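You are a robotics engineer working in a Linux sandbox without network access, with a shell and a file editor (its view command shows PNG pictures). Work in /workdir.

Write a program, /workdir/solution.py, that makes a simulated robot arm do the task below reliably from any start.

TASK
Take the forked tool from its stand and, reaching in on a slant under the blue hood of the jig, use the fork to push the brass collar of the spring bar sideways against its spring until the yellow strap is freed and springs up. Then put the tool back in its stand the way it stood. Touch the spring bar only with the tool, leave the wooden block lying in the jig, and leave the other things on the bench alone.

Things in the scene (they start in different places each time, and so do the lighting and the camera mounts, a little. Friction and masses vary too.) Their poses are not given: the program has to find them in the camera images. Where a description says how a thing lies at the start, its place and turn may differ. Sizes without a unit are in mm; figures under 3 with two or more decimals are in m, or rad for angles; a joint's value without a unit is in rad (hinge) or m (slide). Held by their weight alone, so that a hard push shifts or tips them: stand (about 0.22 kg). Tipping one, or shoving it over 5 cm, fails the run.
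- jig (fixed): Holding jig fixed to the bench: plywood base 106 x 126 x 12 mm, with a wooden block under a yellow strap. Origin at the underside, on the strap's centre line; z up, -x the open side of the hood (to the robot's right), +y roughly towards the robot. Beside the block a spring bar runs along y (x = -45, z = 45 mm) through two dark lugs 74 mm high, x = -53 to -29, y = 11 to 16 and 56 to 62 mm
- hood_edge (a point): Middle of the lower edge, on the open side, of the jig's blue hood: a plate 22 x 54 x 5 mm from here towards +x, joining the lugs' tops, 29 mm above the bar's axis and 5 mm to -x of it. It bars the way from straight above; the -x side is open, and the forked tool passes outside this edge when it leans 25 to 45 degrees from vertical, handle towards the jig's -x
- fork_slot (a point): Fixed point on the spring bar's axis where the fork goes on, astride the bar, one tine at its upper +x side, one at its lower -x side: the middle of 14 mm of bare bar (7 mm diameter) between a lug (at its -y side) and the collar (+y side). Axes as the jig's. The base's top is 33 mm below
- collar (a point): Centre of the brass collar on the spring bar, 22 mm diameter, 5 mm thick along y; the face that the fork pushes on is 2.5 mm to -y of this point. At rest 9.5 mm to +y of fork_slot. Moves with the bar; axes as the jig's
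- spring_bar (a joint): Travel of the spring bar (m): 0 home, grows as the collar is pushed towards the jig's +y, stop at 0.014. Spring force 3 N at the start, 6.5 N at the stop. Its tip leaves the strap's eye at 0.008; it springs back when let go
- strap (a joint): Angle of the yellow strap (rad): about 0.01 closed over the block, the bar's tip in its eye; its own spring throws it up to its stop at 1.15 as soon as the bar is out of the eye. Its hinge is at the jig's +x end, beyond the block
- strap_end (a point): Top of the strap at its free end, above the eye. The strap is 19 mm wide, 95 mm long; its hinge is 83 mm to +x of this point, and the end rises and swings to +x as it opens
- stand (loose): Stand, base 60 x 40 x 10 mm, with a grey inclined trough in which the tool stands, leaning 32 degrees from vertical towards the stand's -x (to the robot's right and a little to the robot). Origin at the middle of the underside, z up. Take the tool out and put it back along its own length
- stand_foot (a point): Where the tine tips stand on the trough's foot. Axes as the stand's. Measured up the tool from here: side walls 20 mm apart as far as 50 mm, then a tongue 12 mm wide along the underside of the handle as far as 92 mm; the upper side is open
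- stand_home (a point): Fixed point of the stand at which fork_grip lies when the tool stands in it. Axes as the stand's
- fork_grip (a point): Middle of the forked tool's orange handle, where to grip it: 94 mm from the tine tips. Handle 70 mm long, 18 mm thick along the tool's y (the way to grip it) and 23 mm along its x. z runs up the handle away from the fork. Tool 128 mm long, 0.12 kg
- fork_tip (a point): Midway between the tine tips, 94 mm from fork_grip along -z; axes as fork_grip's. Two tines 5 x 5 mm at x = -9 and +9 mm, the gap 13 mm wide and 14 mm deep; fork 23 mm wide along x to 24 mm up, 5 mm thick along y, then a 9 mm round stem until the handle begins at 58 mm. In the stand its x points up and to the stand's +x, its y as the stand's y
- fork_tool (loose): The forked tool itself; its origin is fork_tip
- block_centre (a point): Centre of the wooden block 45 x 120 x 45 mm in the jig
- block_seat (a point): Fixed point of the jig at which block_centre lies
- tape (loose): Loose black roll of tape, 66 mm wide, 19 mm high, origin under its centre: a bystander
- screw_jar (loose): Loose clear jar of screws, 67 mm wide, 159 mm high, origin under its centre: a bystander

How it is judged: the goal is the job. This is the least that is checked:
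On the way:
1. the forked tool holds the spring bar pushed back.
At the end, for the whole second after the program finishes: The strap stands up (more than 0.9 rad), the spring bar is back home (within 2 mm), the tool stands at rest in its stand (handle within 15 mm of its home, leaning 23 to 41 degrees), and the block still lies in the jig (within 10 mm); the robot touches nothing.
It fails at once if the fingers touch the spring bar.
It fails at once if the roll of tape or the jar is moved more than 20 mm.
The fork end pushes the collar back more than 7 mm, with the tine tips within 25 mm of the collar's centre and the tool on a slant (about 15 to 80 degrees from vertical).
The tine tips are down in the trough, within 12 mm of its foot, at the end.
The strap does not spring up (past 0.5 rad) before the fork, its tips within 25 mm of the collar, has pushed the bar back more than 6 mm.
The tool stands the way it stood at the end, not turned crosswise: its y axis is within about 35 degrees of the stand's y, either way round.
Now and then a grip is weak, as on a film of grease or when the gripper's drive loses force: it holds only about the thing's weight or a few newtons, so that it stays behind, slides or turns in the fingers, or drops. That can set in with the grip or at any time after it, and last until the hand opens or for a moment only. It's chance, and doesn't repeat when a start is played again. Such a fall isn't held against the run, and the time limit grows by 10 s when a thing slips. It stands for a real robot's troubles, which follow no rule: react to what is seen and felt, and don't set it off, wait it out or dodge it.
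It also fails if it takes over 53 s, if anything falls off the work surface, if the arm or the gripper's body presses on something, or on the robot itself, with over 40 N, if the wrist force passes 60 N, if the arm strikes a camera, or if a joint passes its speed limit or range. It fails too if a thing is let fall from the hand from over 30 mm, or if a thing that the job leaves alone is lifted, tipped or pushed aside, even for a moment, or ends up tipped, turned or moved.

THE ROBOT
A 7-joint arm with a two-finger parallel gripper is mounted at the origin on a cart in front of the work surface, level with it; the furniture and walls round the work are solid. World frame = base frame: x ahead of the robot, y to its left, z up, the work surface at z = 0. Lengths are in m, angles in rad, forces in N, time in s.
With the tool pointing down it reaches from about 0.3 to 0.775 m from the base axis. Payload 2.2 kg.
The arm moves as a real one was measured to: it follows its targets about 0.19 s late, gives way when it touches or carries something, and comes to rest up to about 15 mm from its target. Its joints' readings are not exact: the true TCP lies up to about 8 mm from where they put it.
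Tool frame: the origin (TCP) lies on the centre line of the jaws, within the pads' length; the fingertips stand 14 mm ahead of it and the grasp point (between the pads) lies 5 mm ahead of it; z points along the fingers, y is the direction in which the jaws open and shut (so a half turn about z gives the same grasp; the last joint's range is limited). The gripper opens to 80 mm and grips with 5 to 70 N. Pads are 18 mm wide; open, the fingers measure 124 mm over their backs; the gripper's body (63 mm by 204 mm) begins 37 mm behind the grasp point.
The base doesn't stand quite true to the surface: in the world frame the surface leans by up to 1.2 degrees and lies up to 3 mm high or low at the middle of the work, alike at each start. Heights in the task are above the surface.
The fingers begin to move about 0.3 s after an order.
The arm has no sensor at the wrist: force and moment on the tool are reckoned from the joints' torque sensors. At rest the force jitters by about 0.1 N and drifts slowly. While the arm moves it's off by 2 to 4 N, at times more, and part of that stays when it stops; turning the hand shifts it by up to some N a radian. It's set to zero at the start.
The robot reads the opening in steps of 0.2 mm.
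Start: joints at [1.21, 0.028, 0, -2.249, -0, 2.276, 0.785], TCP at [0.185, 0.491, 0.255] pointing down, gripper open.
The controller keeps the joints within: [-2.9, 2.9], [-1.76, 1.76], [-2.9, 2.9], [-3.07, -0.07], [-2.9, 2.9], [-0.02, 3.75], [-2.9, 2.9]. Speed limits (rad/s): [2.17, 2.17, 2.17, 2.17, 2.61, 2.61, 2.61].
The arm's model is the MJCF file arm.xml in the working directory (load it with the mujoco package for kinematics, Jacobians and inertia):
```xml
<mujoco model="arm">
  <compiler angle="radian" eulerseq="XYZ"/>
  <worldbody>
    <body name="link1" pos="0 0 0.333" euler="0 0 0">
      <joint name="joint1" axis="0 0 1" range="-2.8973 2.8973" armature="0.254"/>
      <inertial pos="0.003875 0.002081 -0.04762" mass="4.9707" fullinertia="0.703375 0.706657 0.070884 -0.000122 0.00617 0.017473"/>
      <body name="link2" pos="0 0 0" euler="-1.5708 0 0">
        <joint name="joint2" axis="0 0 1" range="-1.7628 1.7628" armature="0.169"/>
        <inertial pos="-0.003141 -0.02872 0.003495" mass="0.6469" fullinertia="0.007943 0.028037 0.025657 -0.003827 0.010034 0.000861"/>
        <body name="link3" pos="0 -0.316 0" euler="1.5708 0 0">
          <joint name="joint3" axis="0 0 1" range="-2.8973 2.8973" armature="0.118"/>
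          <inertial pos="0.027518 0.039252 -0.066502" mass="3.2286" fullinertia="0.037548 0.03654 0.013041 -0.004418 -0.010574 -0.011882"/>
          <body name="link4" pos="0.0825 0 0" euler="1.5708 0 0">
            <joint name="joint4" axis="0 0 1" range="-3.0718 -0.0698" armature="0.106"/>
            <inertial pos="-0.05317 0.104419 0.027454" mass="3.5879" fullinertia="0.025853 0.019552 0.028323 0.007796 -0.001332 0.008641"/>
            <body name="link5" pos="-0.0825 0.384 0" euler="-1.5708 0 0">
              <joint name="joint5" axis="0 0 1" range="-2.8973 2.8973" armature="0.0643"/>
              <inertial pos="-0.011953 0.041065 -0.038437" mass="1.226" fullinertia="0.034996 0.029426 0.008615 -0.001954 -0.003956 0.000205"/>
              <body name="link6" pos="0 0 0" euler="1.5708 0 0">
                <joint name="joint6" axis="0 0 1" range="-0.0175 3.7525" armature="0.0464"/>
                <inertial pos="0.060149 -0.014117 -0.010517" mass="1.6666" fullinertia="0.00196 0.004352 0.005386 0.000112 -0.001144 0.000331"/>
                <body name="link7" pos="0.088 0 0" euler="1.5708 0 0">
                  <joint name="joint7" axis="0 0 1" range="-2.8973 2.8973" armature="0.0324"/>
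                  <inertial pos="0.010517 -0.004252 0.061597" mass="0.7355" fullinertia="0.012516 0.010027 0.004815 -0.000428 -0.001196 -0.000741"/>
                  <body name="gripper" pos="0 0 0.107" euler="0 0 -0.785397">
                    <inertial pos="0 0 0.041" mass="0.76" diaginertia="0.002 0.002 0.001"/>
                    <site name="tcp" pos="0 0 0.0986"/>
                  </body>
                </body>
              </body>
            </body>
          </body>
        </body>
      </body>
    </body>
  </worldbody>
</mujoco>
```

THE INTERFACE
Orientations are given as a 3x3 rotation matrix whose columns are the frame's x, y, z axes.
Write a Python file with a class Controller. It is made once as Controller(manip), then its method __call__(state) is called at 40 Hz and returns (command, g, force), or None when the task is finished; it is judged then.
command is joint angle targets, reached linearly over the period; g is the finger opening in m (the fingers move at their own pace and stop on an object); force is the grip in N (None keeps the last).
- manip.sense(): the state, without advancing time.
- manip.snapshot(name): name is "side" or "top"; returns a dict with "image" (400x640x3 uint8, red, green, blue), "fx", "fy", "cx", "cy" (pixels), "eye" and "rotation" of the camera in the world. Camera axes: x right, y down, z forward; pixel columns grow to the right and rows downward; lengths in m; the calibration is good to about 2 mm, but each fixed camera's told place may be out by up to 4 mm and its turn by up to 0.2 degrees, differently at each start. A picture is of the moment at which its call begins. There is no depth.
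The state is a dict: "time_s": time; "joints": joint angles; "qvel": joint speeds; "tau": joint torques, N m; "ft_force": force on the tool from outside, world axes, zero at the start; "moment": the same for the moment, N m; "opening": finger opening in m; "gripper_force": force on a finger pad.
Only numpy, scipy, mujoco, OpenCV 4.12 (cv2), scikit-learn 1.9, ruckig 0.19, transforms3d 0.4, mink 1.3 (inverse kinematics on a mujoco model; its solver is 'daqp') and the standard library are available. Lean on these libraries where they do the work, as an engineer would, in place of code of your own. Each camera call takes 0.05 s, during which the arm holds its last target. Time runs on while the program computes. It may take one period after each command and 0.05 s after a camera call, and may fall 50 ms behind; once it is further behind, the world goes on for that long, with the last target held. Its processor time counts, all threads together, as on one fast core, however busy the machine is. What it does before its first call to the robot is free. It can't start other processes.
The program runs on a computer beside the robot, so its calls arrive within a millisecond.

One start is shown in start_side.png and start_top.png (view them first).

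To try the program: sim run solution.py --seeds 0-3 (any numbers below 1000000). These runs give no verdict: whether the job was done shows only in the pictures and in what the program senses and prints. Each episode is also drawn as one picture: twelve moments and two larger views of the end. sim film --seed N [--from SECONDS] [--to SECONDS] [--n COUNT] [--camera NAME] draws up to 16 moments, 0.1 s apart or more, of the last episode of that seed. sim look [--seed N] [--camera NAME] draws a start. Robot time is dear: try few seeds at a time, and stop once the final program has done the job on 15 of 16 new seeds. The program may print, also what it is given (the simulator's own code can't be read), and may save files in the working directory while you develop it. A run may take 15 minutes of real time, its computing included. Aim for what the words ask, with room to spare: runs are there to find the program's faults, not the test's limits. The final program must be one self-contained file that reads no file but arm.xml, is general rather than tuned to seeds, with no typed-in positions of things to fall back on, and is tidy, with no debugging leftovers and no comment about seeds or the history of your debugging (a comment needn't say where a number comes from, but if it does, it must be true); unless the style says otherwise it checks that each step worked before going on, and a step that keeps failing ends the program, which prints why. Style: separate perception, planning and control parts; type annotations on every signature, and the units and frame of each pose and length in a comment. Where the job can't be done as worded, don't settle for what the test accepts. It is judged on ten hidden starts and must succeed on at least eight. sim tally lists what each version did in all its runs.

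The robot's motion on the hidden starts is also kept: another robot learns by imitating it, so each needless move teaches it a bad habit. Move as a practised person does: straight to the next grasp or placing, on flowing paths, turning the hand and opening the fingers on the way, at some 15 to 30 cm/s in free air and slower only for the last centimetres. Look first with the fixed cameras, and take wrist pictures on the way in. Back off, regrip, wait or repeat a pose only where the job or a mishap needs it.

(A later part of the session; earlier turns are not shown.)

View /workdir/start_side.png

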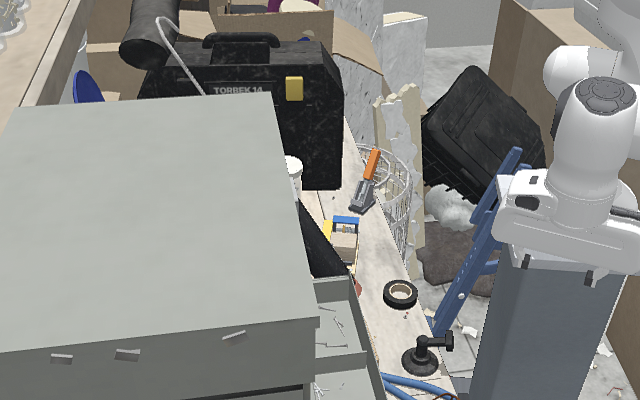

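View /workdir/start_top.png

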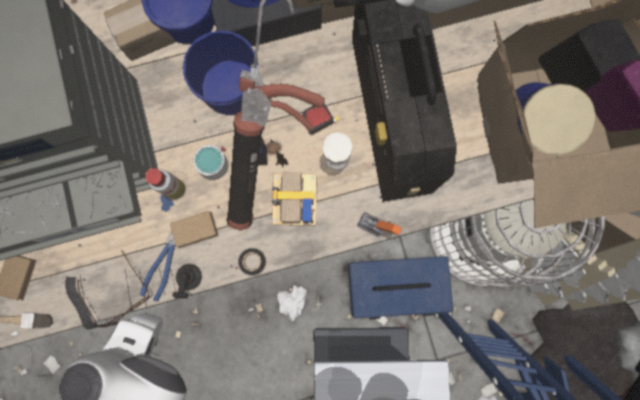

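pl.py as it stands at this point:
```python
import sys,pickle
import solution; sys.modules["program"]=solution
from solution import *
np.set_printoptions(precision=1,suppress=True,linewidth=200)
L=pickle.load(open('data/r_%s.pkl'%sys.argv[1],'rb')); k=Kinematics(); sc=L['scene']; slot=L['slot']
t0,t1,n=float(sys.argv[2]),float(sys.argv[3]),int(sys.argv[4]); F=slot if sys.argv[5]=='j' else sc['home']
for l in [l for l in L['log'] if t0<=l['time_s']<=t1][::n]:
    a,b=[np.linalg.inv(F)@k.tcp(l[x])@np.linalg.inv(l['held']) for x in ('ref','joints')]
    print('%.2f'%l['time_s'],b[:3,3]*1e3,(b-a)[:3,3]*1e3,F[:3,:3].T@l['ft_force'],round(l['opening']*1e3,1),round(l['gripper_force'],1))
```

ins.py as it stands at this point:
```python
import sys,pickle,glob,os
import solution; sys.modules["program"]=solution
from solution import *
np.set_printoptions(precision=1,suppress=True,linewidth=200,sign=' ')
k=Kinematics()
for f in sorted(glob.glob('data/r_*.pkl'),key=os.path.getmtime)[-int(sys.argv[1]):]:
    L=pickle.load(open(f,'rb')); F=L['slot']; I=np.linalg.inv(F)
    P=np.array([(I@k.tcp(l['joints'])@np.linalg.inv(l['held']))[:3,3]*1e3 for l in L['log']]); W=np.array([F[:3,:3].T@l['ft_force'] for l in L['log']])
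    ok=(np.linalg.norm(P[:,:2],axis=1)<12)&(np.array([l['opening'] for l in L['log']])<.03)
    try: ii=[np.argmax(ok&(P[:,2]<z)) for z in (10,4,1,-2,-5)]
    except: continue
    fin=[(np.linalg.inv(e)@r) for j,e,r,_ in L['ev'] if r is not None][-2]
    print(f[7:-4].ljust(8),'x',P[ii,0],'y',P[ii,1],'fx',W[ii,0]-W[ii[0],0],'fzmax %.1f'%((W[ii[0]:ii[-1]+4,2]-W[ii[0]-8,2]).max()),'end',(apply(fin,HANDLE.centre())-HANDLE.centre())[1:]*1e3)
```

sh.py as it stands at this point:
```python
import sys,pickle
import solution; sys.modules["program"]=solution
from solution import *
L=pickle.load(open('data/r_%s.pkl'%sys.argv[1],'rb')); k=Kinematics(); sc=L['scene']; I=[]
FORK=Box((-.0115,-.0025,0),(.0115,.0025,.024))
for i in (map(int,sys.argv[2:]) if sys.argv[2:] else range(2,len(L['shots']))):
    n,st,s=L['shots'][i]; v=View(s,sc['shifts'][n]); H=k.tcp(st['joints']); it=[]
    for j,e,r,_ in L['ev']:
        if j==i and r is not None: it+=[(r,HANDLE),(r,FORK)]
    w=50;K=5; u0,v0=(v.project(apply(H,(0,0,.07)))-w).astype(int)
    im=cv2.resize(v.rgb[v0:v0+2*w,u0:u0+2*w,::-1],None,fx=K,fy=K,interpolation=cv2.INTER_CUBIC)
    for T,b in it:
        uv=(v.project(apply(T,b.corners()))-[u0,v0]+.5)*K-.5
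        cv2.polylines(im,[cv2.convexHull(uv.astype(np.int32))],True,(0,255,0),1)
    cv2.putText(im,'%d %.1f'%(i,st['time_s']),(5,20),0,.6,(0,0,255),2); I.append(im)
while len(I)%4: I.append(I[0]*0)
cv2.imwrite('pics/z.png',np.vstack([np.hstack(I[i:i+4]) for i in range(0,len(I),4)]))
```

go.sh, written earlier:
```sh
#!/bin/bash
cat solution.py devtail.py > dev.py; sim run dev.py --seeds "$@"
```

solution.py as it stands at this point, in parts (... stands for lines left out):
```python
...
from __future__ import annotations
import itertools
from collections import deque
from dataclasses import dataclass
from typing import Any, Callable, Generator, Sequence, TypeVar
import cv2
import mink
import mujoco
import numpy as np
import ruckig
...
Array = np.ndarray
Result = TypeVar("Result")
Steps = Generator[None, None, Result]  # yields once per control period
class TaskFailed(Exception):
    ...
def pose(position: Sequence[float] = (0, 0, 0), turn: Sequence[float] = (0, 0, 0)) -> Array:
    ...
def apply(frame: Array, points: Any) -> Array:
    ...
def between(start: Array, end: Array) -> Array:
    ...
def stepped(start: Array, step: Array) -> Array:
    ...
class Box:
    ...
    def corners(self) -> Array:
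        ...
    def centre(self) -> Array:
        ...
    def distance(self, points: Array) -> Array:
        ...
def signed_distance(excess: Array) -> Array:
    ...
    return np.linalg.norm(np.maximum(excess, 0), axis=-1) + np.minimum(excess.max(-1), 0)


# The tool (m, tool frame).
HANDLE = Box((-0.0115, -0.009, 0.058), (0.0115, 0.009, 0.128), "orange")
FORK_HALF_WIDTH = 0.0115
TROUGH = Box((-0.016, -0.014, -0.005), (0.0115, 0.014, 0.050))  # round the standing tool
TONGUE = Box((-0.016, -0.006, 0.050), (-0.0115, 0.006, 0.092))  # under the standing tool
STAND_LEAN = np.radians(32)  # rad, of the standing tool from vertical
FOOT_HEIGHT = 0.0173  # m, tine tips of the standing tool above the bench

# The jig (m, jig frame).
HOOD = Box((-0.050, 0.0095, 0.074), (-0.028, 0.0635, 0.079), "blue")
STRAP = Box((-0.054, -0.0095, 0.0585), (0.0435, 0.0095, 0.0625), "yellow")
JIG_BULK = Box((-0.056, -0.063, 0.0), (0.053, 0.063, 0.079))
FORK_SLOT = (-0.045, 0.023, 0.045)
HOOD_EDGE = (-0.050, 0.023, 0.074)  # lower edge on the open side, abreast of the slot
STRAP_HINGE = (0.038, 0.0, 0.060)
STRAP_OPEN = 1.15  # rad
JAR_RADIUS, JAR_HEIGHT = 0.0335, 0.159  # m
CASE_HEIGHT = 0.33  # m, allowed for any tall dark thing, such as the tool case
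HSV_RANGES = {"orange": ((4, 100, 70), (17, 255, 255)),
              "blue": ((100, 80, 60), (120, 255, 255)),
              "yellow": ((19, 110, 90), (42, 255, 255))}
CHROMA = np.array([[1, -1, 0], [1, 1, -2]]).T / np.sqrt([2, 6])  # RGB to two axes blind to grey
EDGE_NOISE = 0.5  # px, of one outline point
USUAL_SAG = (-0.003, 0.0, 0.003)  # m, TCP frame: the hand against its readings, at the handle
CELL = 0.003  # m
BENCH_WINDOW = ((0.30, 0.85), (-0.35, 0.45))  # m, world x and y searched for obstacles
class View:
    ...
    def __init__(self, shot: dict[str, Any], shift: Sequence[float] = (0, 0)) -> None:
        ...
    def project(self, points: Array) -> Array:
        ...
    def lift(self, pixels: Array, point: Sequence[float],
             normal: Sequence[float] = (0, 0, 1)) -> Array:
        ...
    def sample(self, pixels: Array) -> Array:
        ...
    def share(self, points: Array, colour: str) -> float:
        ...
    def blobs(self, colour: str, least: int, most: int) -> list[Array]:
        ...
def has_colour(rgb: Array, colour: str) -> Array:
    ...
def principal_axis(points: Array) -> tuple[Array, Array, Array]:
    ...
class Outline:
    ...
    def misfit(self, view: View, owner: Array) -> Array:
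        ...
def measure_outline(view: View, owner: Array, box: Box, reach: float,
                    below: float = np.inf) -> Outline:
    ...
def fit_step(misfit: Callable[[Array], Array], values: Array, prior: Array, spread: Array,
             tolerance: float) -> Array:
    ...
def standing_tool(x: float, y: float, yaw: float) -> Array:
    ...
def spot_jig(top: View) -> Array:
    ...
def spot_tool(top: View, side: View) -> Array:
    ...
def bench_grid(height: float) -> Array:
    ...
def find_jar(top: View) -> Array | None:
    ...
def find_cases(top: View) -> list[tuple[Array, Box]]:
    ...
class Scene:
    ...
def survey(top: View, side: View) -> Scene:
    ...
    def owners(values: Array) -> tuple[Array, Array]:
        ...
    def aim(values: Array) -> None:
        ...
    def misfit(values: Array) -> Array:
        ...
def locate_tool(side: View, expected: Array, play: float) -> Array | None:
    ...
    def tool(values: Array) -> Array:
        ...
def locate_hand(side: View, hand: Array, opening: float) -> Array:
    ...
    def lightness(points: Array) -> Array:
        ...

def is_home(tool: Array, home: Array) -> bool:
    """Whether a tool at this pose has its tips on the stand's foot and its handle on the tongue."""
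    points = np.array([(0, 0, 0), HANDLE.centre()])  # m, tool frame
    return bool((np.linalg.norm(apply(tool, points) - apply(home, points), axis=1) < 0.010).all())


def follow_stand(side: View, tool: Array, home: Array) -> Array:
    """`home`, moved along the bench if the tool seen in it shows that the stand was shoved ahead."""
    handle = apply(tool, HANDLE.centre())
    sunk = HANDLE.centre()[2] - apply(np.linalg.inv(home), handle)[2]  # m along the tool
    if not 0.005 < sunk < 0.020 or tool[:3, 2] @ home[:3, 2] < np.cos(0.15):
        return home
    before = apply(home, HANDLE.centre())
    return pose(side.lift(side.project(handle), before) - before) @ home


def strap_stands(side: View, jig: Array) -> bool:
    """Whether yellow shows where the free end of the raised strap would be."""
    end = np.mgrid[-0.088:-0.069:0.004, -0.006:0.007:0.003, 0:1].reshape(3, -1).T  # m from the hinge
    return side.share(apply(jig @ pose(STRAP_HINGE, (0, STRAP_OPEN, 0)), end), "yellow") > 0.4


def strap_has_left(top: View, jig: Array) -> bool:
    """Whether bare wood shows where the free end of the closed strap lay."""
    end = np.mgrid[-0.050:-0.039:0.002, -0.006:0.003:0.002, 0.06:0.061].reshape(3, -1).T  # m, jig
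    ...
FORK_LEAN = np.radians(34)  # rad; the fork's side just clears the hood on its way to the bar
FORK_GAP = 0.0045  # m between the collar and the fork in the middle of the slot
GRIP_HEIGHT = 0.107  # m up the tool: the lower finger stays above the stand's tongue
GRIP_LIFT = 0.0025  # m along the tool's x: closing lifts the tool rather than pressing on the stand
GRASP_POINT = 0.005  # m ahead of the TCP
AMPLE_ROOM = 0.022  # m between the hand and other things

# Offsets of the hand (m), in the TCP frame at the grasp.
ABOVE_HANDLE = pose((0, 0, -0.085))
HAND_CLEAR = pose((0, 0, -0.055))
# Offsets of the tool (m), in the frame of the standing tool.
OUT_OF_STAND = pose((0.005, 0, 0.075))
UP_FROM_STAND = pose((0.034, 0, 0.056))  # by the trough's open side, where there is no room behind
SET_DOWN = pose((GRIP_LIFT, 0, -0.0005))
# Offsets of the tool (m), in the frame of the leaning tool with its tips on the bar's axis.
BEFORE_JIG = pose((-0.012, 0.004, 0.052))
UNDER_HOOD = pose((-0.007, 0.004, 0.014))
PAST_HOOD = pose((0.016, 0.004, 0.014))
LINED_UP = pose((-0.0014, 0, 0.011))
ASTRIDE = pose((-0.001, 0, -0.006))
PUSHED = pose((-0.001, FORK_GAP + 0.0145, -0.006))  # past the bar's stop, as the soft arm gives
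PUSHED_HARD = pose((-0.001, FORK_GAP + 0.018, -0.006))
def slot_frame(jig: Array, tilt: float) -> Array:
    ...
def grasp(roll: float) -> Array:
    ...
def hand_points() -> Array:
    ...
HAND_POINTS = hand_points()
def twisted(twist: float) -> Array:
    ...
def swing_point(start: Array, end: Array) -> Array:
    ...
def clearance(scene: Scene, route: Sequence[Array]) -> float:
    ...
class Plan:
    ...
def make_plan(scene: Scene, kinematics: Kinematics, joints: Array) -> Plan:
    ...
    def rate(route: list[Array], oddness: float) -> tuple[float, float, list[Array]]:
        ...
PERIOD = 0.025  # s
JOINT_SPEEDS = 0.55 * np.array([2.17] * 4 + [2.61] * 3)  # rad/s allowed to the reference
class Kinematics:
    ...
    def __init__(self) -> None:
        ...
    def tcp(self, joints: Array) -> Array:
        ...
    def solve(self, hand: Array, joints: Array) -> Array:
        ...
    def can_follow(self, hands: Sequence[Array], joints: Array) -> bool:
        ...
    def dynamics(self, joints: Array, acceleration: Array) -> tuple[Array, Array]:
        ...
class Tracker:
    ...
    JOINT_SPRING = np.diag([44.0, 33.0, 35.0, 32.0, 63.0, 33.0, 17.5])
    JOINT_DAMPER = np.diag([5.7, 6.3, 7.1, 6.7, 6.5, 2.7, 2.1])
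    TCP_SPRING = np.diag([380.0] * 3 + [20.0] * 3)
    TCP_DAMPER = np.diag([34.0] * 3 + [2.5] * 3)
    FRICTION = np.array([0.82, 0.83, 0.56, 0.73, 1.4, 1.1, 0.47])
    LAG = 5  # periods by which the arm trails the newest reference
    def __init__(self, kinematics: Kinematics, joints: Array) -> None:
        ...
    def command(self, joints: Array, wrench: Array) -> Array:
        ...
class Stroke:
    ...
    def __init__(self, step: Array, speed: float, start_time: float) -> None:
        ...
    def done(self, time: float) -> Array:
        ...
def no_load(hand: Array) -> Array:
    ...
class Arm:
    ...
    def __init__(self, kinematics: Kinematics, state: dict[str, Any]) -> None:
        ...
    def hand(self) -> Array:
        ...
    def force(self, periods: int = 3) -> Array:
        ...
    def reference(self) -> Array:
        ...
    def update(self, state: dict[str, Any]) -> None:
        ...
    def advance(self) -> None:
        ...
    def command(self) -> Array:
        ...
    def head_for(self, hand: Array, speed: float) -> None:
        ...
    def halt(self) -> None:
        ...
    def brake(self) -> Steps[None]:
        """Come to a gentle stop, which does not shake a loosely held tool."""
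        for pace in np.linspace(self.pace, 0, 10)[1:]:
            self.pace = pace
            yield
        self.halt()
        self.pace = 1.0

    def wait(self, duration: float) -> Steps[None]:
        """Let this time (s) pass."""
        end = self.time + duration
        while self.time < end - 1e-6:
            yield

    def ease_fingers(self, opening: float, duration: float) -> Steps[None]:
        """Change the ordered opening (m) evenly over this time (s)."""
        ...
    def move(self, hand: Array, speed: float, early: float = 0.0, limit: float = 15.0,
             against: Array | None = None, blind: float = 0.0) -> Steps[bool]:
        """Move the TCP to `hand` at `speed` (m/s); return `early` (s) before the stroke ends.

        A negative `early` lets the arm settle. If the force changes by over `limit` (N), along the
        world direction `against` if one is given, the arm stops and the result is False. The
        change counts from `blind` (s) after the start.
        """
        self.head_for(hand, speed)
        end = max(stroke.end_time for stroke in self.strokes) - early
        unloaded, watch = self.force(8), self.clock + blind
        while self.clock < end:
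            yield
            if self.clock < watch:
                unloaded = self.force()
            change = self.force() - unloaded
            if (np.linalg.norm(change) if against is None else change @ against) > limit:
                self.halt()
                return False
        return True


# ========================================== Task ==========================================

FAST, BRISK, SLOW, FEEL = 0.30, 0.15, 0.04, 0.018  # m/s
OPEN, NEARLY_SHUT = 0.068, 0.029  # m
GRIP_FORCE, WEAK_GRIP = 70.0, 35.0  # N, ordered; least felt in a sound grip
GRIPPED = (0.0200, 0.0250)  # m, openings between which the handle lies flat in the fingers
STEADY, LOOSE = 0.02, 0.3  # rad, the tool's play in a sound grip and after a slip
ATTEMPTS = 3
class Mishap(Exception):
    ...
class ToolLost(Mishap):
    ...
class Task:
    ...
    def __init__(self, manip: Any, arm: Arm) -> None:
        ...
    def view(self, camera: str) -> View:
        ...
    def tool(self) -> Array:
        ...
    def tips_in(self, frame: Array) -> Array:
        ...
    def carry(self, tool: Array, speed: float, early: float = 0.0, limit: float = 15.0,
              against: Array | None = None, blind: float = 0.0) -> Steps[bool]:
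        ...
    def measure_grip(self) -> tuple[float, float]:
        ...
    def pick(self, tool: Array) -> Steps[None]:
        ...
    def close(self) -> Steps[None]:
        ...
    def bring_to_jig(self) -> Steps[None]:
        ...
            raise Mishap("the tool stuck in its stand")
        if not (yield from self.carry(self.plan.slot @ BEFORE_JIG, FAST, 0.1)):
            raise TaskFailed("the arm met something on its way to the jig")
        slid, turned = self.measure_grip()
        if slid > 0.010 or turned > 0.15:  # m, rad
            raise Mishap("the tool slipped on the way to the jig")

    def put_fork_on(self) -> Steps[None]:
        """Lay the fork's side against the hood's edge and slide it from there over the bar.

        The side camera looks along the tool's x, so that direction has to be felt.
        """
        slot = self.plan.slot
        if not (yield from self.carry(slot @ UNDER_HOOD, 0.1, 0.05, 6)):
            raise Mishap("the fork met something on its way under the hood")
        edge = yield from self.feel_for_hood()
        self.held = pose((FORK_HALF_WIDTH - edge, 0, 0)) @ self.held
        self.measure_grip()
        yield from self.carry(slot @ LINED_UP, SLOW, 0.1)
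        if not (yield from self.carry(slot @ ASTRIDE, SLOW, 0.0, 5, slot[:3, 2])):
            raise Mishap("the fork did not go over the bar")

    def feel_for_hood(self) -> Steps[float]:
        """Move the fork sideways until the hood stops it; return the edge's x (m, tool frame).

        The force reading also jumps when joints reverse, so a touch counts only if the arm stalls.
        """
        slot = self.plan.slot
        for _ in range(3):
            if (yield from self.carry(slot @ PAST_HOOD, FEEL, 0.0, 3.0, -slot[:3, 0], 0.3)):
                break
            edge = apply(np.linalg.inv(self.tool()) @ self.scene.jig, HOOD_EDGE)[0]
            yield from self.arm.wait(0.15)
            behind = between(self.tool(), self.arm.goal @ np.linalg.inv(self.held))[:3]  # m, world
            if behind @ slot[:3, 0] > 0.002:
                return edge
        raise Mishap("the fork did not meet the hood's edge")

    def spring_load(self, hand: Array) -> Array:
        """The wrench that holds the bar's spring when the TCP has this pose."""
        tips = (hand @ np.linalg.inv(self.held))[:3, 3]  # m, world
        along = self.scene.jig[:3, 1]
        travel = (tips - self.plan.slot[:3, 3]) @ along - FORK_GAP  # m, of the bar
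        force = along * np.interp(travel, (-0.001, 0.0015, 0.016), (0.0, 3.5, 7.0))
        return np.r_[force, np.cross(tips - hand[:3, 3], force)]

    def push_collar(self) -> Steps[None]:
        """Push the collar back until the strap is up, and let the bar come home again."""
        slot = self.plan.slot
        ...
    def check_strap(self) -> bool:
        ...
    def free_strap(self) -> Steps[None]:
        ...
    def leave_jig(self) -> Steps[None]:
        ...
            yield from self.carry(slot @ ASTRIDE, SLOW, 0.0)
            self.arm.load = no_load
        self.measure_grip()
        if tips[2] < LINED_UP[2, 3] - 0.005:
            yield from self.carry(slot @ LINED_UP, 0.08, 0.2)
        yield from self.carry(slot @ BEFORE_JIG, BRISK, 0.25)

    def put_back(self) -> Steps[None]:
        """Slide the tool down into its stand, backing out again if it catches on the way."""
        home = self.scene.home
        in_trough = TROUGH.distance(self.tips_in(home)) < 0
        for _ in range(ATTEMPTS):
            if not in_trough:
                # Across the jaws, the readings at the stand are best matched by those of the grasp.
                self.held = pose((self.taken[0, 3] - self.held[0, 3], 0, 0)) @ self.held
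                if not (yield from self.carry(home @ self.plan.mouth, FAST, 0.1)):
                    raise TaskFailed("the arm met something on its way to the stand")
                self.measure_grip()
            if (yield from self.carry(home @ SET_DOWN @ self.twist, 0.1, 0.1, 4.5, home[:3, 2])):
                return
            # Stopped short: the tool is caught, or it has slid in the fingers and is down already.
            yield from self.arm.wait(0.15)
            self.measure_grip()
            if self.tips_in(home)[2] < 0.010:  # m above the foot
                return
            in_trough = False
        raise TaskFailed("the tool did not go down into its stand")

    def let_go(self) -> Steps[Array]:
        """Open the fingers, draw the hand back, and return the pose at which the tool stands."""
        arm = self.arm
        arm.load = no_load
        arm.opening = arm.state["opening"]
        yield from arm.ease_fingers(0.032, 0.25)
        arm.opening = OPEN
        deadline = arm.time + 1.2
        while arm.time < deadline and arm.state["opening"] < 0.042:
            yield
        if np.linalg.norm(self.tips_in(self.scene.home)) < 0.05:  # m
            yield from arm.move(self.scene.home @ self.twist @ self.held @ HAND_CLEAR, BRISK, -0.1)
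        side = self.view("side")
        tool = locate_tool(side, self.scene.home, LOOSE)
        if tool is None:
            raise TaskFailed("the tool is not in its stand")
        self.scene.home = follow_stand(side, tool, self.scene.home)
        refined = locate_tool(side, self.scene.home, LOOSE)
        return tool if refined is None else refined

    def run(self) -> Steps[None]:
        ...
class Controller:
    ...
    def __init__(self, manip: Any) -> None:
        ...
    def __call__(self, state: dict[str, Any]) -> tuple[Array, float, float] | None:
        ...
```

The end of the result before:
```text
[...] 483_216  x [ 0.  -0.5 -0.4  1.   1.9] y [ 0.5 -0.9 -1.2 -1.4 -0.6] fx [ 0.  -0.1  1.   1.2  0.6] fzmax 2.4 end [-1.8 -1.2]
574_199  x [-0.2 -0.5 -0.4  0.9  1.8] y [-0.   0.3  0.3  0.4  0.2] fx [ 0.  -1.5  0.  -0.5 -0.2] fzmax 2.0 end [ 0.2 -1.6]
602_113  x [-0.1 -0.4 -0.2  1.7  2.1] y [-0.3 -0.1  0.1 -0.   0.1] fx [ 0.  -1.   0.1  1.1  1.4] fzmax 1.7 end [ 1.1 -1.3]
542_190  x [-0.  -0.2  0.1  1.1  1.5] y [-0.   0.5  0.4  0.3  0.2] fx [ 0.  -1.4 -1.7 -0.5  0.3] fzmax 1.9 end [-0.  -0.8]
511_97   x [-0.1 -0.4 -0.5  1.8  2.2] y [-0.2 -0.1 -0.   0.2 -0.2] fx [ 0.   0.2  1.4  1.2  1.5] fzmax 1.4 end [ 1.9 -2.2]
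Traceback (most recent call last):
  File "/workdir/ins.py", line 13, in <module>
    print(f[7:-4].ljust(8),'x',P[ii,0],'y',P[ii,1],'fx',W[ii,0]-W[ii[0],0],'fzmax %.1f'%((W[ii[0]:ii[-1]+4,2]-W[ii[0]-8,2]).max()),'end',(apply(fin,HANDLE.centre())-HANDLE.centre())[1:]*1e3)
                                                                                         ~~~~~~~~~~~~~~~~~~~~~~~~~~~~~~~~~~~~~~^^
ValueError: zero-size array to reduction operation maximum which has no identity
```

```bash
cd /workdir && cp solution.py v20.py && python - <<'E'
s=open('solution.py').read()
def rep(a,b):
    global s
    assert s.count(a)==1,(s.count(a),a)
    s=s.replace(a,b)
def swap(a,b,new):
    global s
    i,j=s.index(a),s.index(b); s=s[:i]+new+s[j:]
rep('''        self.halt()
        self.pace = 1.0

''','''        self.halt()
        self.pace = 1.0
        yield from self.wait(Tracker.LAG * PERIOD)

    def give_way(self, integral: Array) -> None:
        """Stop pressing on an obstacle: stay here, with the tracker's free-air integral (rad)."""
        self.tracker = Tracker(self.kinematics, np.array(self.state["joints"]))
        self.tracker.integral = integral
        self.origin = self.goal = self.hand()

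''')
swap('def follow_stand','def strap_stands','''def follow_stand(side: View, tool: Array, home: Array) -> Array:
    """`home`, moved along the bench to where the tool is seen, if it lies properly in its trough.

    The stand is light and creeps at each set-down; a shift ahead looks like a tool that has sunk.
    """
    neck = (0, 0, HANDLE.low[2])  # m, tool frame; the trough's walls leave the least play here
    seen, before = apply(tool, neck), apply(home, neck)
    sunk = (before - seen) @ home[:3, 2]  # m along the tool
    if not -0.005 < sunk < 0.020 or tool[:3, 2] @ home[:3, 2] < np.cos(0.15):
        return home
    return pose(side.lift(side.project(seen), before) - before) @ home


''')
swap('    def put_fork_on','    def spring_load','''    def put_fork_on(self) -> Steps[None]:
        """Touch the hood's edge with the fork's side and slide the fork from there over the bar.

        The side camera looks along the tool's x, so that direction has to be felt.
        """
        slot = self.plan.slot
        for _ in range(2):
            if not (yield from self.carry(slot @ UNDER_HOOD, 0.1, 0.05, 6)):
                raise Mishap("the fork met something on its way under the hood")
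            edge = yield from self.feel_for_hood()
            self.held = pose((FORK_HALF_WIDTH - edge, 0, 0)) @ self.held
            self.measure_grip()
            yield from self.carry(slot @ LINED_UP, SLOW, 0.1)
            if (yield from self.carry(slot @ ASTRIDE, SLOW, 0.0, 5, slot[:3, 2])):
                return
            yield from self.carry(slot @ LINED_UP, SLOW, 0.0)
        raise Mishap("the fork did not go over the bar")

    def feel_for_hood(self) -> Steps[float]:
        """Move the fork sideways until the hood stops it; return the edge's x (m, tool frame).

        The force reading also jumps when joints reverse, so a touch counts only if the arm stalls.
        """
        arm, slot = self.arm, self.plan.slot
        integral = arm.tracker.integral
        for _ in range(3):
            if (yield from self.carry(slot @ PAST_HOOD, FEEL, 0.0, 3.0, -slot[:3, 0], 0.3)):
                break
            edge = apply(np.linalg.inv(self.tool()) @ self.scene.jig, HOOD_EDGE)[0]
            yield from arm.wait(0.15)
            behind = between(self.tool(), arm.goal @ np.linalg.inv(self.held))[:3]  # m, world
            if behind @ slot[:3, 0] > 0.002:
                arm.give_way(integral)
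                return edge
        raise Mishap("the fork did not meet the hood's edge")

''')
swap('    def put_back','    def let_go','''    def put_back(self) -> Steps[None]:
        """Slide the tool down into its stand, backing out again if it catches on the way."""
        home, mouth = self.scene.home, self.plan.mouth
        in_trough = TROUGH.distance(self.tips_in(home)) < 0
        for _ in range(ATTEMPTS):
            if self.is_down():
                return
            if not in_trough:
                # Across the jaws, the readings at the stand are best matched by those of the grasp.
                self.held = pose((self.taken[0, 3] - self.held[0, 3], 0, 0)) @ self.held
                if not (yield from self.carry(home @ mouth, FAST, 0.1)):
                    raise TaskFailed("the arm met something on its way to the stand")
                self.measure_grip()
            if (yield from self.carry(home @ SET_DOWN @ self.twist, 0.1, 0.1, 4.5, home[:3, 2])):
                return
            # Stopped short: the tool is caught, or it has slid in the fingers and is down already.
            yield from self.arm.wait(0.15)
            self.measure_grip()
            in_trough, mouth = False, OFF_TONGUE @ mouth
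        if not self.is_down():
            raise TaskFailed("the tool did not go down into its stand")

    def is_down(self) -> bool:
        """Whether the held tool's tips are near enough to the stand's foot to let go."""
        return bool(AT_FOOT.distance(self.tips_in(self.scene.home)) < 0)

''')
rep('''TONGUE = Box(''','''AT_FOOT = Box((-0.020, -0.020, -0.030), (0.020, 0.020, 0.010))  # round the standing tool's tips
TONGUE = Box(''')
rep('''SET_DOWN = pose(''','''OFF_TONGUE = pose((0.012, 0, 0))  # added to either after the tool has caught on its way down
SET_DOWN = pose(''')
open('solution.py','w').write(s)
E
sed -i "s/_p('hood x err %.1f stall %.1f'.*; return e/_p('hood x err %.1f'%((FORK_HALF_WIDTH-e)*1e3)); return e/" devtail.py
cat solution.py devtail.py f2.py > dev.py; sim run dev.py --seeds 215;  python pl.py 538_164 7.3 9.2 3 j; ./go.sh 26,28; python ins.py 3
```

```text
seed 215: ran (33.72 s, 0.1 s of it while the program computed)
  peaks (forces smoothed over 0.04 s; joint_speed as a share of its limit): {'wrist_N': 5.55, 'joint_speed': 0.36}
  printed:
    0.00 538_164 home [507.5  36.1  17.2]
    0.00 roll 5 twist 0 tilt 5
    2.95 hand [-2.  -0.   5.3]
    5.92 wide 3 [ 0.  -5.8 -1.1 -1.3 -0.   0. ]
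    5.92 look 3 [ 0.  -4.9 -1.1 -0.7 -0.  -0. ]
    7.42 contact [ 0.6 -4.6 -2. ]
    7.58 hood x err -1.3
    7.58 look 4 [ 0.  -0.1  0.4 -0.6  0.   0. ]
    Mishap: FORCED.
    9.07 look 5 [ 0.  -0.4 -0.  -0.4  0.   0. ]
    9.07 look 6 [ 0.  -0.2 -0.  -0.2 -0.   0. ]
    10.95 look 7 [ 0.   1.6 -0.3  0.8 -0.  -0. ]
    13.75 follow [ 0.   3.2 -1.8  0.7 -0.   0. ] -> [ 2.5  3.9 -1.5  0.   0.   0. ]
    14.18 hand [-1.4  0.   5.2]
    15.53 FAULT
    Mishap: the grip went weak.
    15.57 FORCE DROP
    15.93 look 12 [-0.  -3.  -1.9  0.7  0.   0. ]
    17.68 follow [ 0.  -2.6 -2.   0.9 -0.  -0. ] -> [ 2.5 -2.1 -1.6  0.   0.   0. ]
    18.10 hand [-1.6  0.   5.1]
    21.07 wide 17 [ 0.  -6.7 -1.1 -1.4 -0.  -0. ]
    21.07 look 17 [ 0.  -5.8 -1.1 -0.7 -0.  -0. ]
    22.57 contact [ 0.8 -5.2 -1.8]
    22.73 hood x err -0.7
    22.73 look 18 [-0.  -0.1  0.4 -0.5  0.   0. ]
    25.85 look 20 [ 0.  -0.9 -0.1 -0.3 -0.  -0. ]
    27.73 look 21 [0.  0.9 0.2 0.2 0.  0. ]
    28.57 contact [ 0.6 -4.   3.6]
    28.73 look 22 [ 0.   0.3 -0.6  0.3  0.   0. ]
    29.45 look 23 [ 0.   0.8  0.5  0.4  0.  -0. ]
    32.27 follow [ 0.   0.  -2.7 -0.  -0.  -0. ] -> [ 3.5  2.  -2.2  0.   0.   0. ]
    32.27 end held [ 0.  -3.7 -6.1 -0.7 -0.   0. ]
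    strap True True
seed 215 drawn, picture: /workdir/pics/film_98_215.png
1 run
7.30 [-1.1  3.4 13.7] [-1.3 -0.6 -0.3] [-3.8 -1.6  0.6] 23.1 67.8
7.38 [-0.9  3.2 13.7] [-2.4 -0.8 -0.3] [-4.8 -1.   0.9] 23.1 68.0
7.45 [-0.8  3.2 13.7] [-3.6 -0.8 -0.3] [-5.1 -0.9  0.5] 23.1 68.1
7.53 [-0.7  3.3 13.7] [-4.8 -0.7 -0.3] [-4.7 -1.4 -0.5] 23.1 68.2
7.65 [ 0.9  3.1 14.2] [ 0.3  0.  -0.1] [-6.7 -1.5 -0.2] 23.1 68.4
7.72 [ 0.8  3.1 14.3] [ 0.2 -0.   0. ] [-5.5 -1.2 -1. ] 23.1 68.3
7.80 [-0.5  2.8 14.2] [-0.9 -0.   0.2] [-1.7 -1.4 -0. ] 23.0 67.5
7.88 [-1.   1.7 13.5] [-0.9 -0.3  0.3] [-1.7 -0.6  0.7] 23.0 67.5
7.95 [-0.8  0.3 12.4] [-0.1 -0.8  0.3] [-1.1 -0.2  1. ] 23.0 67.5
8.03 [-0.6 -0.6 11.5] [ 0.6 -0.9  0.2] [-1.4 -1.   0.7] 23.0 67.5
8.10 [-0.8 -0.8 11.2] [ 0.6 -0.8  0.1] [-1.6 -0.8  0.6] 23.0 67.5
8.18 [-1.2 -0.3 10.6] [ 0.2 -0.3 -0.1] [-1.7 -2.2  0.9] 23.0 67.5
8.25 [-1.7  0.8  9. ] [-0.3  0.8 -0.4] [-2.8 -2.1  1.7] 23.0 67.5
8.32 [-1.6  1.3  6.6] [-0.3  1.3 -0.4] [-1.3 -2.5  1.9] 23.0 67.5
8.40 [-1.3  1.   3.9] [-0.1  1.  -0.1] [-1.7 -2.   1.7] 23.0 67.5
8.47 [-1.   0.4  1.2] [0.1 0.4 0.2] [-1.7 -1.2  0.7] 23.0 67.5
8.55 [-0.7  0.3 -1.6] [0.4 0.3 0.3] [-1.3 -2.   1.7] 23.0 67.5
8.62 [-0.5  0.4 -4.2] [0.5 0.4 0.2] [-0.8 -1.8  2.8] 23.0 67.5
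8.70 [-0.8  0.6 -5.7] [0.2 0.6 0. ] [-2.  -2.5  2.3] 23.0 67.5
8.78 [-1.   0.8 -6.1] [-0.   0.8 -0.1] [-1.8 -2.1  1.8] 23.0 67.5
8.85 [-1.   0.7 -6.1] [-0.   0.7 -0.1] [-1.8 -2.   1.9] 23.0 67.5
8.93 [-0.9  0.5 -6.1] [ 0.1  0.5 -0.1] [-1.7 -2.   1.5] 23.0 67.5
9.00 [-0.9  0.4 -6. ] [ 0.1  0.4 -0. ] [-1.7 -2.2  1.6] 23.0 67.5
9.07 [-0.9 -0.3 -6.1] [ 0.1  0.4 -0. ] [-1.5 -2.3  1.7] 23.0 67.5
seed 26: ran (17.32 s, 0.19 s of it while the program computed)
  peaks (forces smoothed over 0.04 s; joint_speed as a share of its limit): {'wrist_N': 7.57, 'joint_speed': 0.39}
  printed:
    0.00 511_97 home [487.5 -47.5  17.2]
    0.00 roll 0 twist 0 tilt 5
    3.32 hand [-7.2  0.   3.8]
    6.29 wide 3 [-0.  -4.6 -1.6 -1.1  0.   0. ]
    6.29 look 3 [-0.  -3.7 -1.7 -0.4  0.   0. ]
    7.92 contact [-0.9 -2.9 -4.9]
    8.07 hood x err -1.6
    8.07 look 4 [-0.   0.9 -0.4  0.1  0.   0. ]
    11.19 look 6 [ 0.  -0.9  0.  -0.3  0.   0. ]
    13.07 look 7 [ 0.   0.6 -0.3  0.3 -0.  -0. ]
    15.87 end held [ 0.   4.  -6.1 -0.3  0.  -0. ]
    strap True True
seed 28: ran (20.02 s, 0.25 s of it while the program computed)
  peaks (forces smoothed over 0.04 s; joint_speed as a share of its limit): {'wrist_N': 5.75, 'joint_speed': 0.61}
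  printed:
    0.00 494_191 home [580.8 120.9  17.2]
    0.00 roll 25 twist -20 tilt -5
    3.10 hand [-8.8 -0.   4.4]
    6.30 wide 3 [ 0.   1.4  1.6  5.7 -0.   0. ]
    8.07 contact [-4.  -2.3 -3.8]
    8.22 hood x err 1.5
    8.22 look 4 [ 0.  -2.1  0.8 -0.5 -0.   0. ]
    12.20 look 8 [ 0.  -2.   0.1 -0.5  0.  -0. ]
    14.32 wide 9 [ 0.   5.9 -2.8  1.1 -0.  -0. ]
    14.32 look 9 [ 0.   5.  -2.8  0.4 -0.  -0. ]
    14.97 contact [-3.3 -1.3  2.7]
    15.12 look 10 [ 0.  -0.8  0.4 -0.1 -0.  -0. ]
    15.75 look 11 [ 0.   2.  -0.   0.4  0.   0. ]
    18.57 wide 12 [ 0.  -6.7 -2.  -2.2  0.   0. ]
    18.57 end held [-0.   9.8 -7.6  5.3 -0.  -0. ]
    strap True False
seed 26 drawn, picture: /workdir/pics/film_100_26.png
seed 28 drawn, picture: /workdir/pics/film_100_28.png
2 run
538_164  x [-1.6 -1.3 -0.9 -0.6 -0.7] y [ 0.4  1.   0.3  0.3  0.5] fx [ 0.   0.3  0.3  0.1  1. ] fzmax 2.1 end [ 0.  -2.7]
511_97   x [-1.1 -1.3 -1.3 -0.7 -0.3] y [ 0.4  0.3  0.2  0.2  0.3] fx [ 0.  -1.6 -1.1 -1.1 -0.9] fzmax 1.9 end [ 1.9 -2.2]
Traceback (most recent call last):
  File "/workdir/ins.py", line 13, in <module>
    print(f[7:-4].ljust(8),'x',P[ii,0],'y',P[ii,1],'fx',W[ii,0]-W[ii[0],0],'fzmax %.1f'%((W[ii[0]:ii[-1]+4,2]-W[ii[0]-8,2]).max()),'end',(apply(fin,HANDLE.centre())-HANDLE.centre())[1:]*1e3)
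                                                                                         ~~~~~~~~~~~~~~~~~~~~~~~~~~~~~~~~~~~~~~^^
ValueError: zero-size array to reduction operation maximum which has no identity
```

```bash
cd /workdir && python pl.py 538_164 27.7 31 3 h; echo; python pl.py 494_191 14.2 17.2 3 h; python sh.py 538_164 17 21 22 23; cp pics/z.png pics/a.png; python sh.py 494_191 9 10 11 12; python -c "
import cv2,numpy as np; cv2.imwrite('pics/z.png',np.vstack([cv2.imread('pics/a.png'),cv2.imread('pics/z.png')]))"
```

View /workdir/pics/z.png

```text
27.70 [ 5.   2.8 74.1] [-0.1  1.2 -0.7] [-1.1 -1.4 -0.7] 23.0 67.7
27.82 [ 1.8  1.9 76.7] [ 0.1  1.2 -0.5] [-1.2 -2.7 -0.9] 23.0 67.7
27.90 [ 1.6  1.6 76.9] [ 0.1  1.  -0.3] [-1.  -3.3 -0.8] 23.0 67.7
27.98 [ 1.4  2.  76.1] [-0.1  1.4  0. ] [-0.8 -3.3  1. ] 23.0 67.7
28.05 [ 1.3  2.3 73.5] [-0.   1.8  0.4] [-1.7 -3.4  0.7] 23.0 67.7
28.12 [ 1.4  1.9 69. ] [0.2 1.6 0.7] [-0.5 -3.1  2.3] 23.0 67.7
28.20 [ 1.4  1.3 62.6] [0.4 1.2 1. ] [-1.2 -3.7  1.6] 23.0 67.7
28.27 [ 1.3  0.9 55.2] [0.6 1.  0.9] [-0.6 -3.5  1.5] 23.0 67.7
28.35 [ 1.1  0.7 47.3] [0.6 1.2 0.6] [-1.2 -3.3  2.3] 23.0 67.7
28.43 [ 0.7  0.5 39.5] [0.5 1.2 0.2] [-0.9 -2.3  2. ] 23.0 67.7
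28.50 [ 0.3  0.1 31.9] [0.3 1.  0.1] [-0.6 -2.6  2. ] 23.0 67.7
28.57 [ 0.2 -1.  24.8] [0.5 0.2 0.5] [ 0.1 -3.7  4.5] 22.8 67.1
28.65 [ 0.9 -2.1 18.3] [ 1.4 -0.6  1.4] [-1.7 -3.1  0.4] 23.0 67.7
28.73 [ 0.1 -1.4 15.7] [ 0.7 -0.2  1.6] [-1.2 -2.9  1.8] 23.0 67.7
28.85 [-0.9 -0.7 14.2] [-0.3  0.5  0.2] [-1.6 -3.3  1.9] 23.0 67.7
28.93 [-0.7 -0.9 14.3] [-0.2  0.3 -0.4] [-2.9 -3.1  0.8] 23.0 67.8
29.00 [ 0.1 -1.9 16.8] [-0.1 -0.8 -0.7] [-3.5 -3.2 -0.7] 23.0 67.7
29.07 [ 0.7 -3.1 23. ] [-0.9 -2.  -0.8] [-2.2 -3.4 -2.8] 23.0 67.8
29.15 [ 2.2 -3.7 32.5] [-1.5 -2.7 -0.9] [-2.2 -4.3 -2.4] 23.0 67.8
29.23 [ 5.3 -3.2 43.7] [-1.  -2.5 -1.1] [-1.8 -3.7 -1.8] 23.0 67.7
29.30 [ 8.8 -2.6 55.2] [-0.  -2.  -1.1] [-1.8 -3.9 -1.4] 23.0 67.7
29.38 [11.6 -2.1 65.6] [ 0.6 -1.7 -0.7] [-1.6 -3.5 -0. ] 23.0 67.7
29.45 [13.4 -0.7 73.3] [ 0.8 -1.2 -0.3] [-1.9 -2.6 -0.5] 23.0 67.7
29.57 [13.9  0.5 77.7] [ 0.4 -0.1  0.2] [-1.2 -2.9 -0.8] 23.0 67.7
29.65 [13.4  1.1 77.4] [0.  0.5 0.1] [-1.2 -4.2  0.5] 23.0 67.7
29.73 [12.8  2.2 75.4] [-0.3  1.7 -0.2] [-0.6 -4.5  1.2] 23.0 67.7
29.80 [12.   2.8 71.8] [-0.4  2.4 -0.3] [-2.  -3.2  0.4] 23.0 67.7
29.88 [11.3  2.4 66.7] [-0.1  2.2  0. ] [-1.3 -3.   2.2] 23.0 67.7
29.95 [10.5  1.5 60.4] [0.4 1.6 0.6] [-1.9 -3.2  1.6] 23.0 67.7
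30.02 [ 9.4  0.9 53.3] [0.7 1.1 0.8] [-1.6 -4.4  2.1] 23.0 67.7
30.10 [ 7.8  0.5 45.8] [0.5 1.1 0.7] [-1.5 -3.4  1.6] 23.0 67.7
30.18 [ 6.1  0.3 38.2] [0.2 1.1 0.4] [-1.5 -3.5  1.4] 23.0 67.7
30.25 [ 4.5  0.1 30.5] [0.  1.2 0. ] [ 0.4 -3.9  2.1] 23.0 67.8
30.32 [ 3.2 -0.3 23. ] [ 0.1  1.  -0.1] [-1.6 -2.7  2.2] 23.0 67.7
30.40 [ 2.1 -0.8 15.9] [0.4 0.7 0.1] [-1.8 -4.   1.3] 23.0 67.8
30.48 [ 0.9 -1.3  9.9] [0.4 0.5 0.3] [-1.1 -2.8  2.1] 23.0 67.7
30.55 [-0.1 -1.4  5.6] [0.2 0.4 0.4] [-0.9 -3.3  1.1] 23.0 67.7
30.62 [-0.9 -1.4  3. ] [-0.1  0.5  0.3] [-0.7 -2.7  0.8] 23.0 67.8
30.70 [-1.1 -1.5  1.9] [-0.2  0.5  0.1] [ 0.3 -2.7  1.2] 23.0 67.7
30.77 [-1.1 -1.7  1.7] [-0.1  0.3 -0. ] [ 0.3 -3.   1.1] 23.0 67.7
30.85 [-1.  -1.8  1.7] [-0.   0.2 -0. ] [ 0.2 -3.2  1.2] 23.0 67.7
30.93 [-1.  -1.8  1.7] [-0.   0.2 -0. ] [ 0.9 -3.1  1.2] 23.6 17.8
31.00 [-0.9 -1.9  1.7] [0.1 0.1 0. ] [ 0.6 -3.   1.3] 25.7 0.2

14.20 [ 0.4 27.4 77.1] [-1.   0.1 -0.1] [-1.8  3.  -1.2] 23.0 67.4
14.28 [ 1.5 20.5 76.9] [-0.3  0.4 -0.1] [-1.5  2.7 -0.1] 23.0 67.4
14.40 [ 4.3 18.3 74.3] [0.4 0.5 0.4] [-0.2  3.9 -0. ] 23.0 67.4
14.47 [ 4.5 17.3 74.3] [0.4 0.6 0.4] [-1.   3.4  0.2] 23.0 67.4
14.55 [ 4.2 17.2 73.4] [0.2 0.8 0.2] [-1.3  3.6  0.9] 23.0 67.4
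14.62 [ 3.9 16.8 70.8] [-0.1  0.9 -0.2] [-1.   4.6  0.8] 23.0 67.4
14.70 [ 3.7 15.7 66.5] [-0.2  0.8 -0.4] [-1.8  3.3  1.5] 23.0 67.4
14.78 [ 3.8 14.1 60.6] [-0.1  0.6 -0.4] [-1.6  2.7  0.8] 23.0 67.4
14.85 [ 3.9 12.4 53.8] [ 0.2  0.6 -0.1] [-2.3  3.3 -0.1] 23.0 67.4
14.93 [ 4.  10.6 47. ] [0.4 0.5 0.4] [-0.8  2.6  7.8] 22.8 67.4
15.00 [ 5.1  7.8 41.5] [ 1.6 -0.6  2.3] [-1.4  2.8  1.9] 23.0 67.4
15.07 [ 4.9  6.7 35.1] [1.5 0.1 3.2] [ 0.1  0.5 -4.7] 23.0 67.4
15.20 [ 2.4  7.6 31.8] [-0.7  1.7 -0.5] [0.6 2.2 0.1] 22.8 67.3
15.28 [ 2.3  7.2 30.5] [-0.8  1.3 -1.9] [-0.2  2.4  0.3] 22.8 67.3
15.35 [ 2.4  6.3 31.7] [-1.   0.3 -1.8] [ 0.1  3.  -1.9] 23.0 67.4
15.43 [ 2.8  5.2 36.5] [-1.6 -1.4 -0.7] [-0.7  1.3 -2.3] 23.0 67.4
15.50 [ 4.3  4.8 44.2] [-1.9 -2.7 -0.1] [-1.1  3.1 -2.5] 23.0 67.4
15.57 [ 6.8  5.8 53. ] [-1.6 -2.9 -0.1] [-2.7  2.1 -1.3] 23.0 67.4
15.65 [ 9.5  7.5 61.7] [-1.2 -2.4 -0.4] [-1.8  1.2 -0.7] 23.0 67.4
15.72 [12.   9.4 69. ] [-0.6 -1.5 -0.8] [-2.5  2.4 -1.6] 23.0 67.4
15.85 [14.8 13.1 75.2] [-0.1 -0.6 -0.9] [-1.6  1.2 -2.7] 23.0 67.4
15.93 [14.6 13.6 75.9] [-0.4 -0.1 -0.7] [-1.8  0.8 -3.1] 23.0 67.4
16.00 [14.1 14.  75. ] [-0.7  0.4 -0.5] [-1.6  1.4 -1.7] 23.0 67.4
16.07 [13.6 14.  72.6] [-0.7  1.  -0. ] [-1.1  1.6  0.7] 23.0 67.4
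16.15 [13.5 13.4 68.3] [-0.1  1.3  0.4] [-0.9  3.   1.5] 23.0 67.4
16.23 [13.5 12.4 62.1] [1.  1.5 0.6] [-2.   2.6  0.8] 23.0 67.4
16.30 [13.  11.3 54.7] [1.6 1.8 0.4] [-0.8  2.9  1. ] 23.0 67.4
16.38 [11.5 10.  47. ] [1.2 1.9 0.1] [-0.8  3.5  0.6] 23.0 67.4
16.45 [ 9.   8.3 39.6] [-0.1  1.6 -0.1] [-0.1  2.4  0.1] 23.0 67.4
16.52 [ 7.   6.3 32.1] [-0.9  1.1 -0.2] [-1.9  2.6  0.4] 23.0 67.4
16.60 [ 5.6  4.4 24.8] [-1.2  0.5 -0.3] [-1.1  2.1  0.8] 23.0 67.4
16.68 [ 4.7  2.8 17.7] [-0.9  0.3 -0.2] [-1.1  2.5  0.6] 23.0 67.4
16.75 [ 4.3  1.8 11.3] [-0.2  0.6  0.1] [-1.1  2.3  1.1] 23.0 67.4
16.82 [4.  1.2 6.3] [0.3 0.9 0.2] [-1.3  2.7  0.2] 23.0 67.4
16.90 [3.6 0.6 3.2] [0.4 1.  0.3] [-2.2  3.  -0.5] 23.0 67.4
16.98 [ 2.9 -0.   1.9] [-0.   0.6  0.4] [-2.   3.2 -0.1] 23.0 67.4
17.05 [ 2.4 -0.6  1.7] [-0.5  0.   0.4] [-1.4  2.5  0.2] 23.0 67.4
17.12 [ 2.3 -0.7  1.7] [-0.7 -0.   0.4] [-0.9  2.9 -0.1] 23.0 67.4
17.20 [ 2.3 -0.7  1.6] [-0.6 -0.   0.4] [-0.9  2.8  0. ] 23.0 67.4
```

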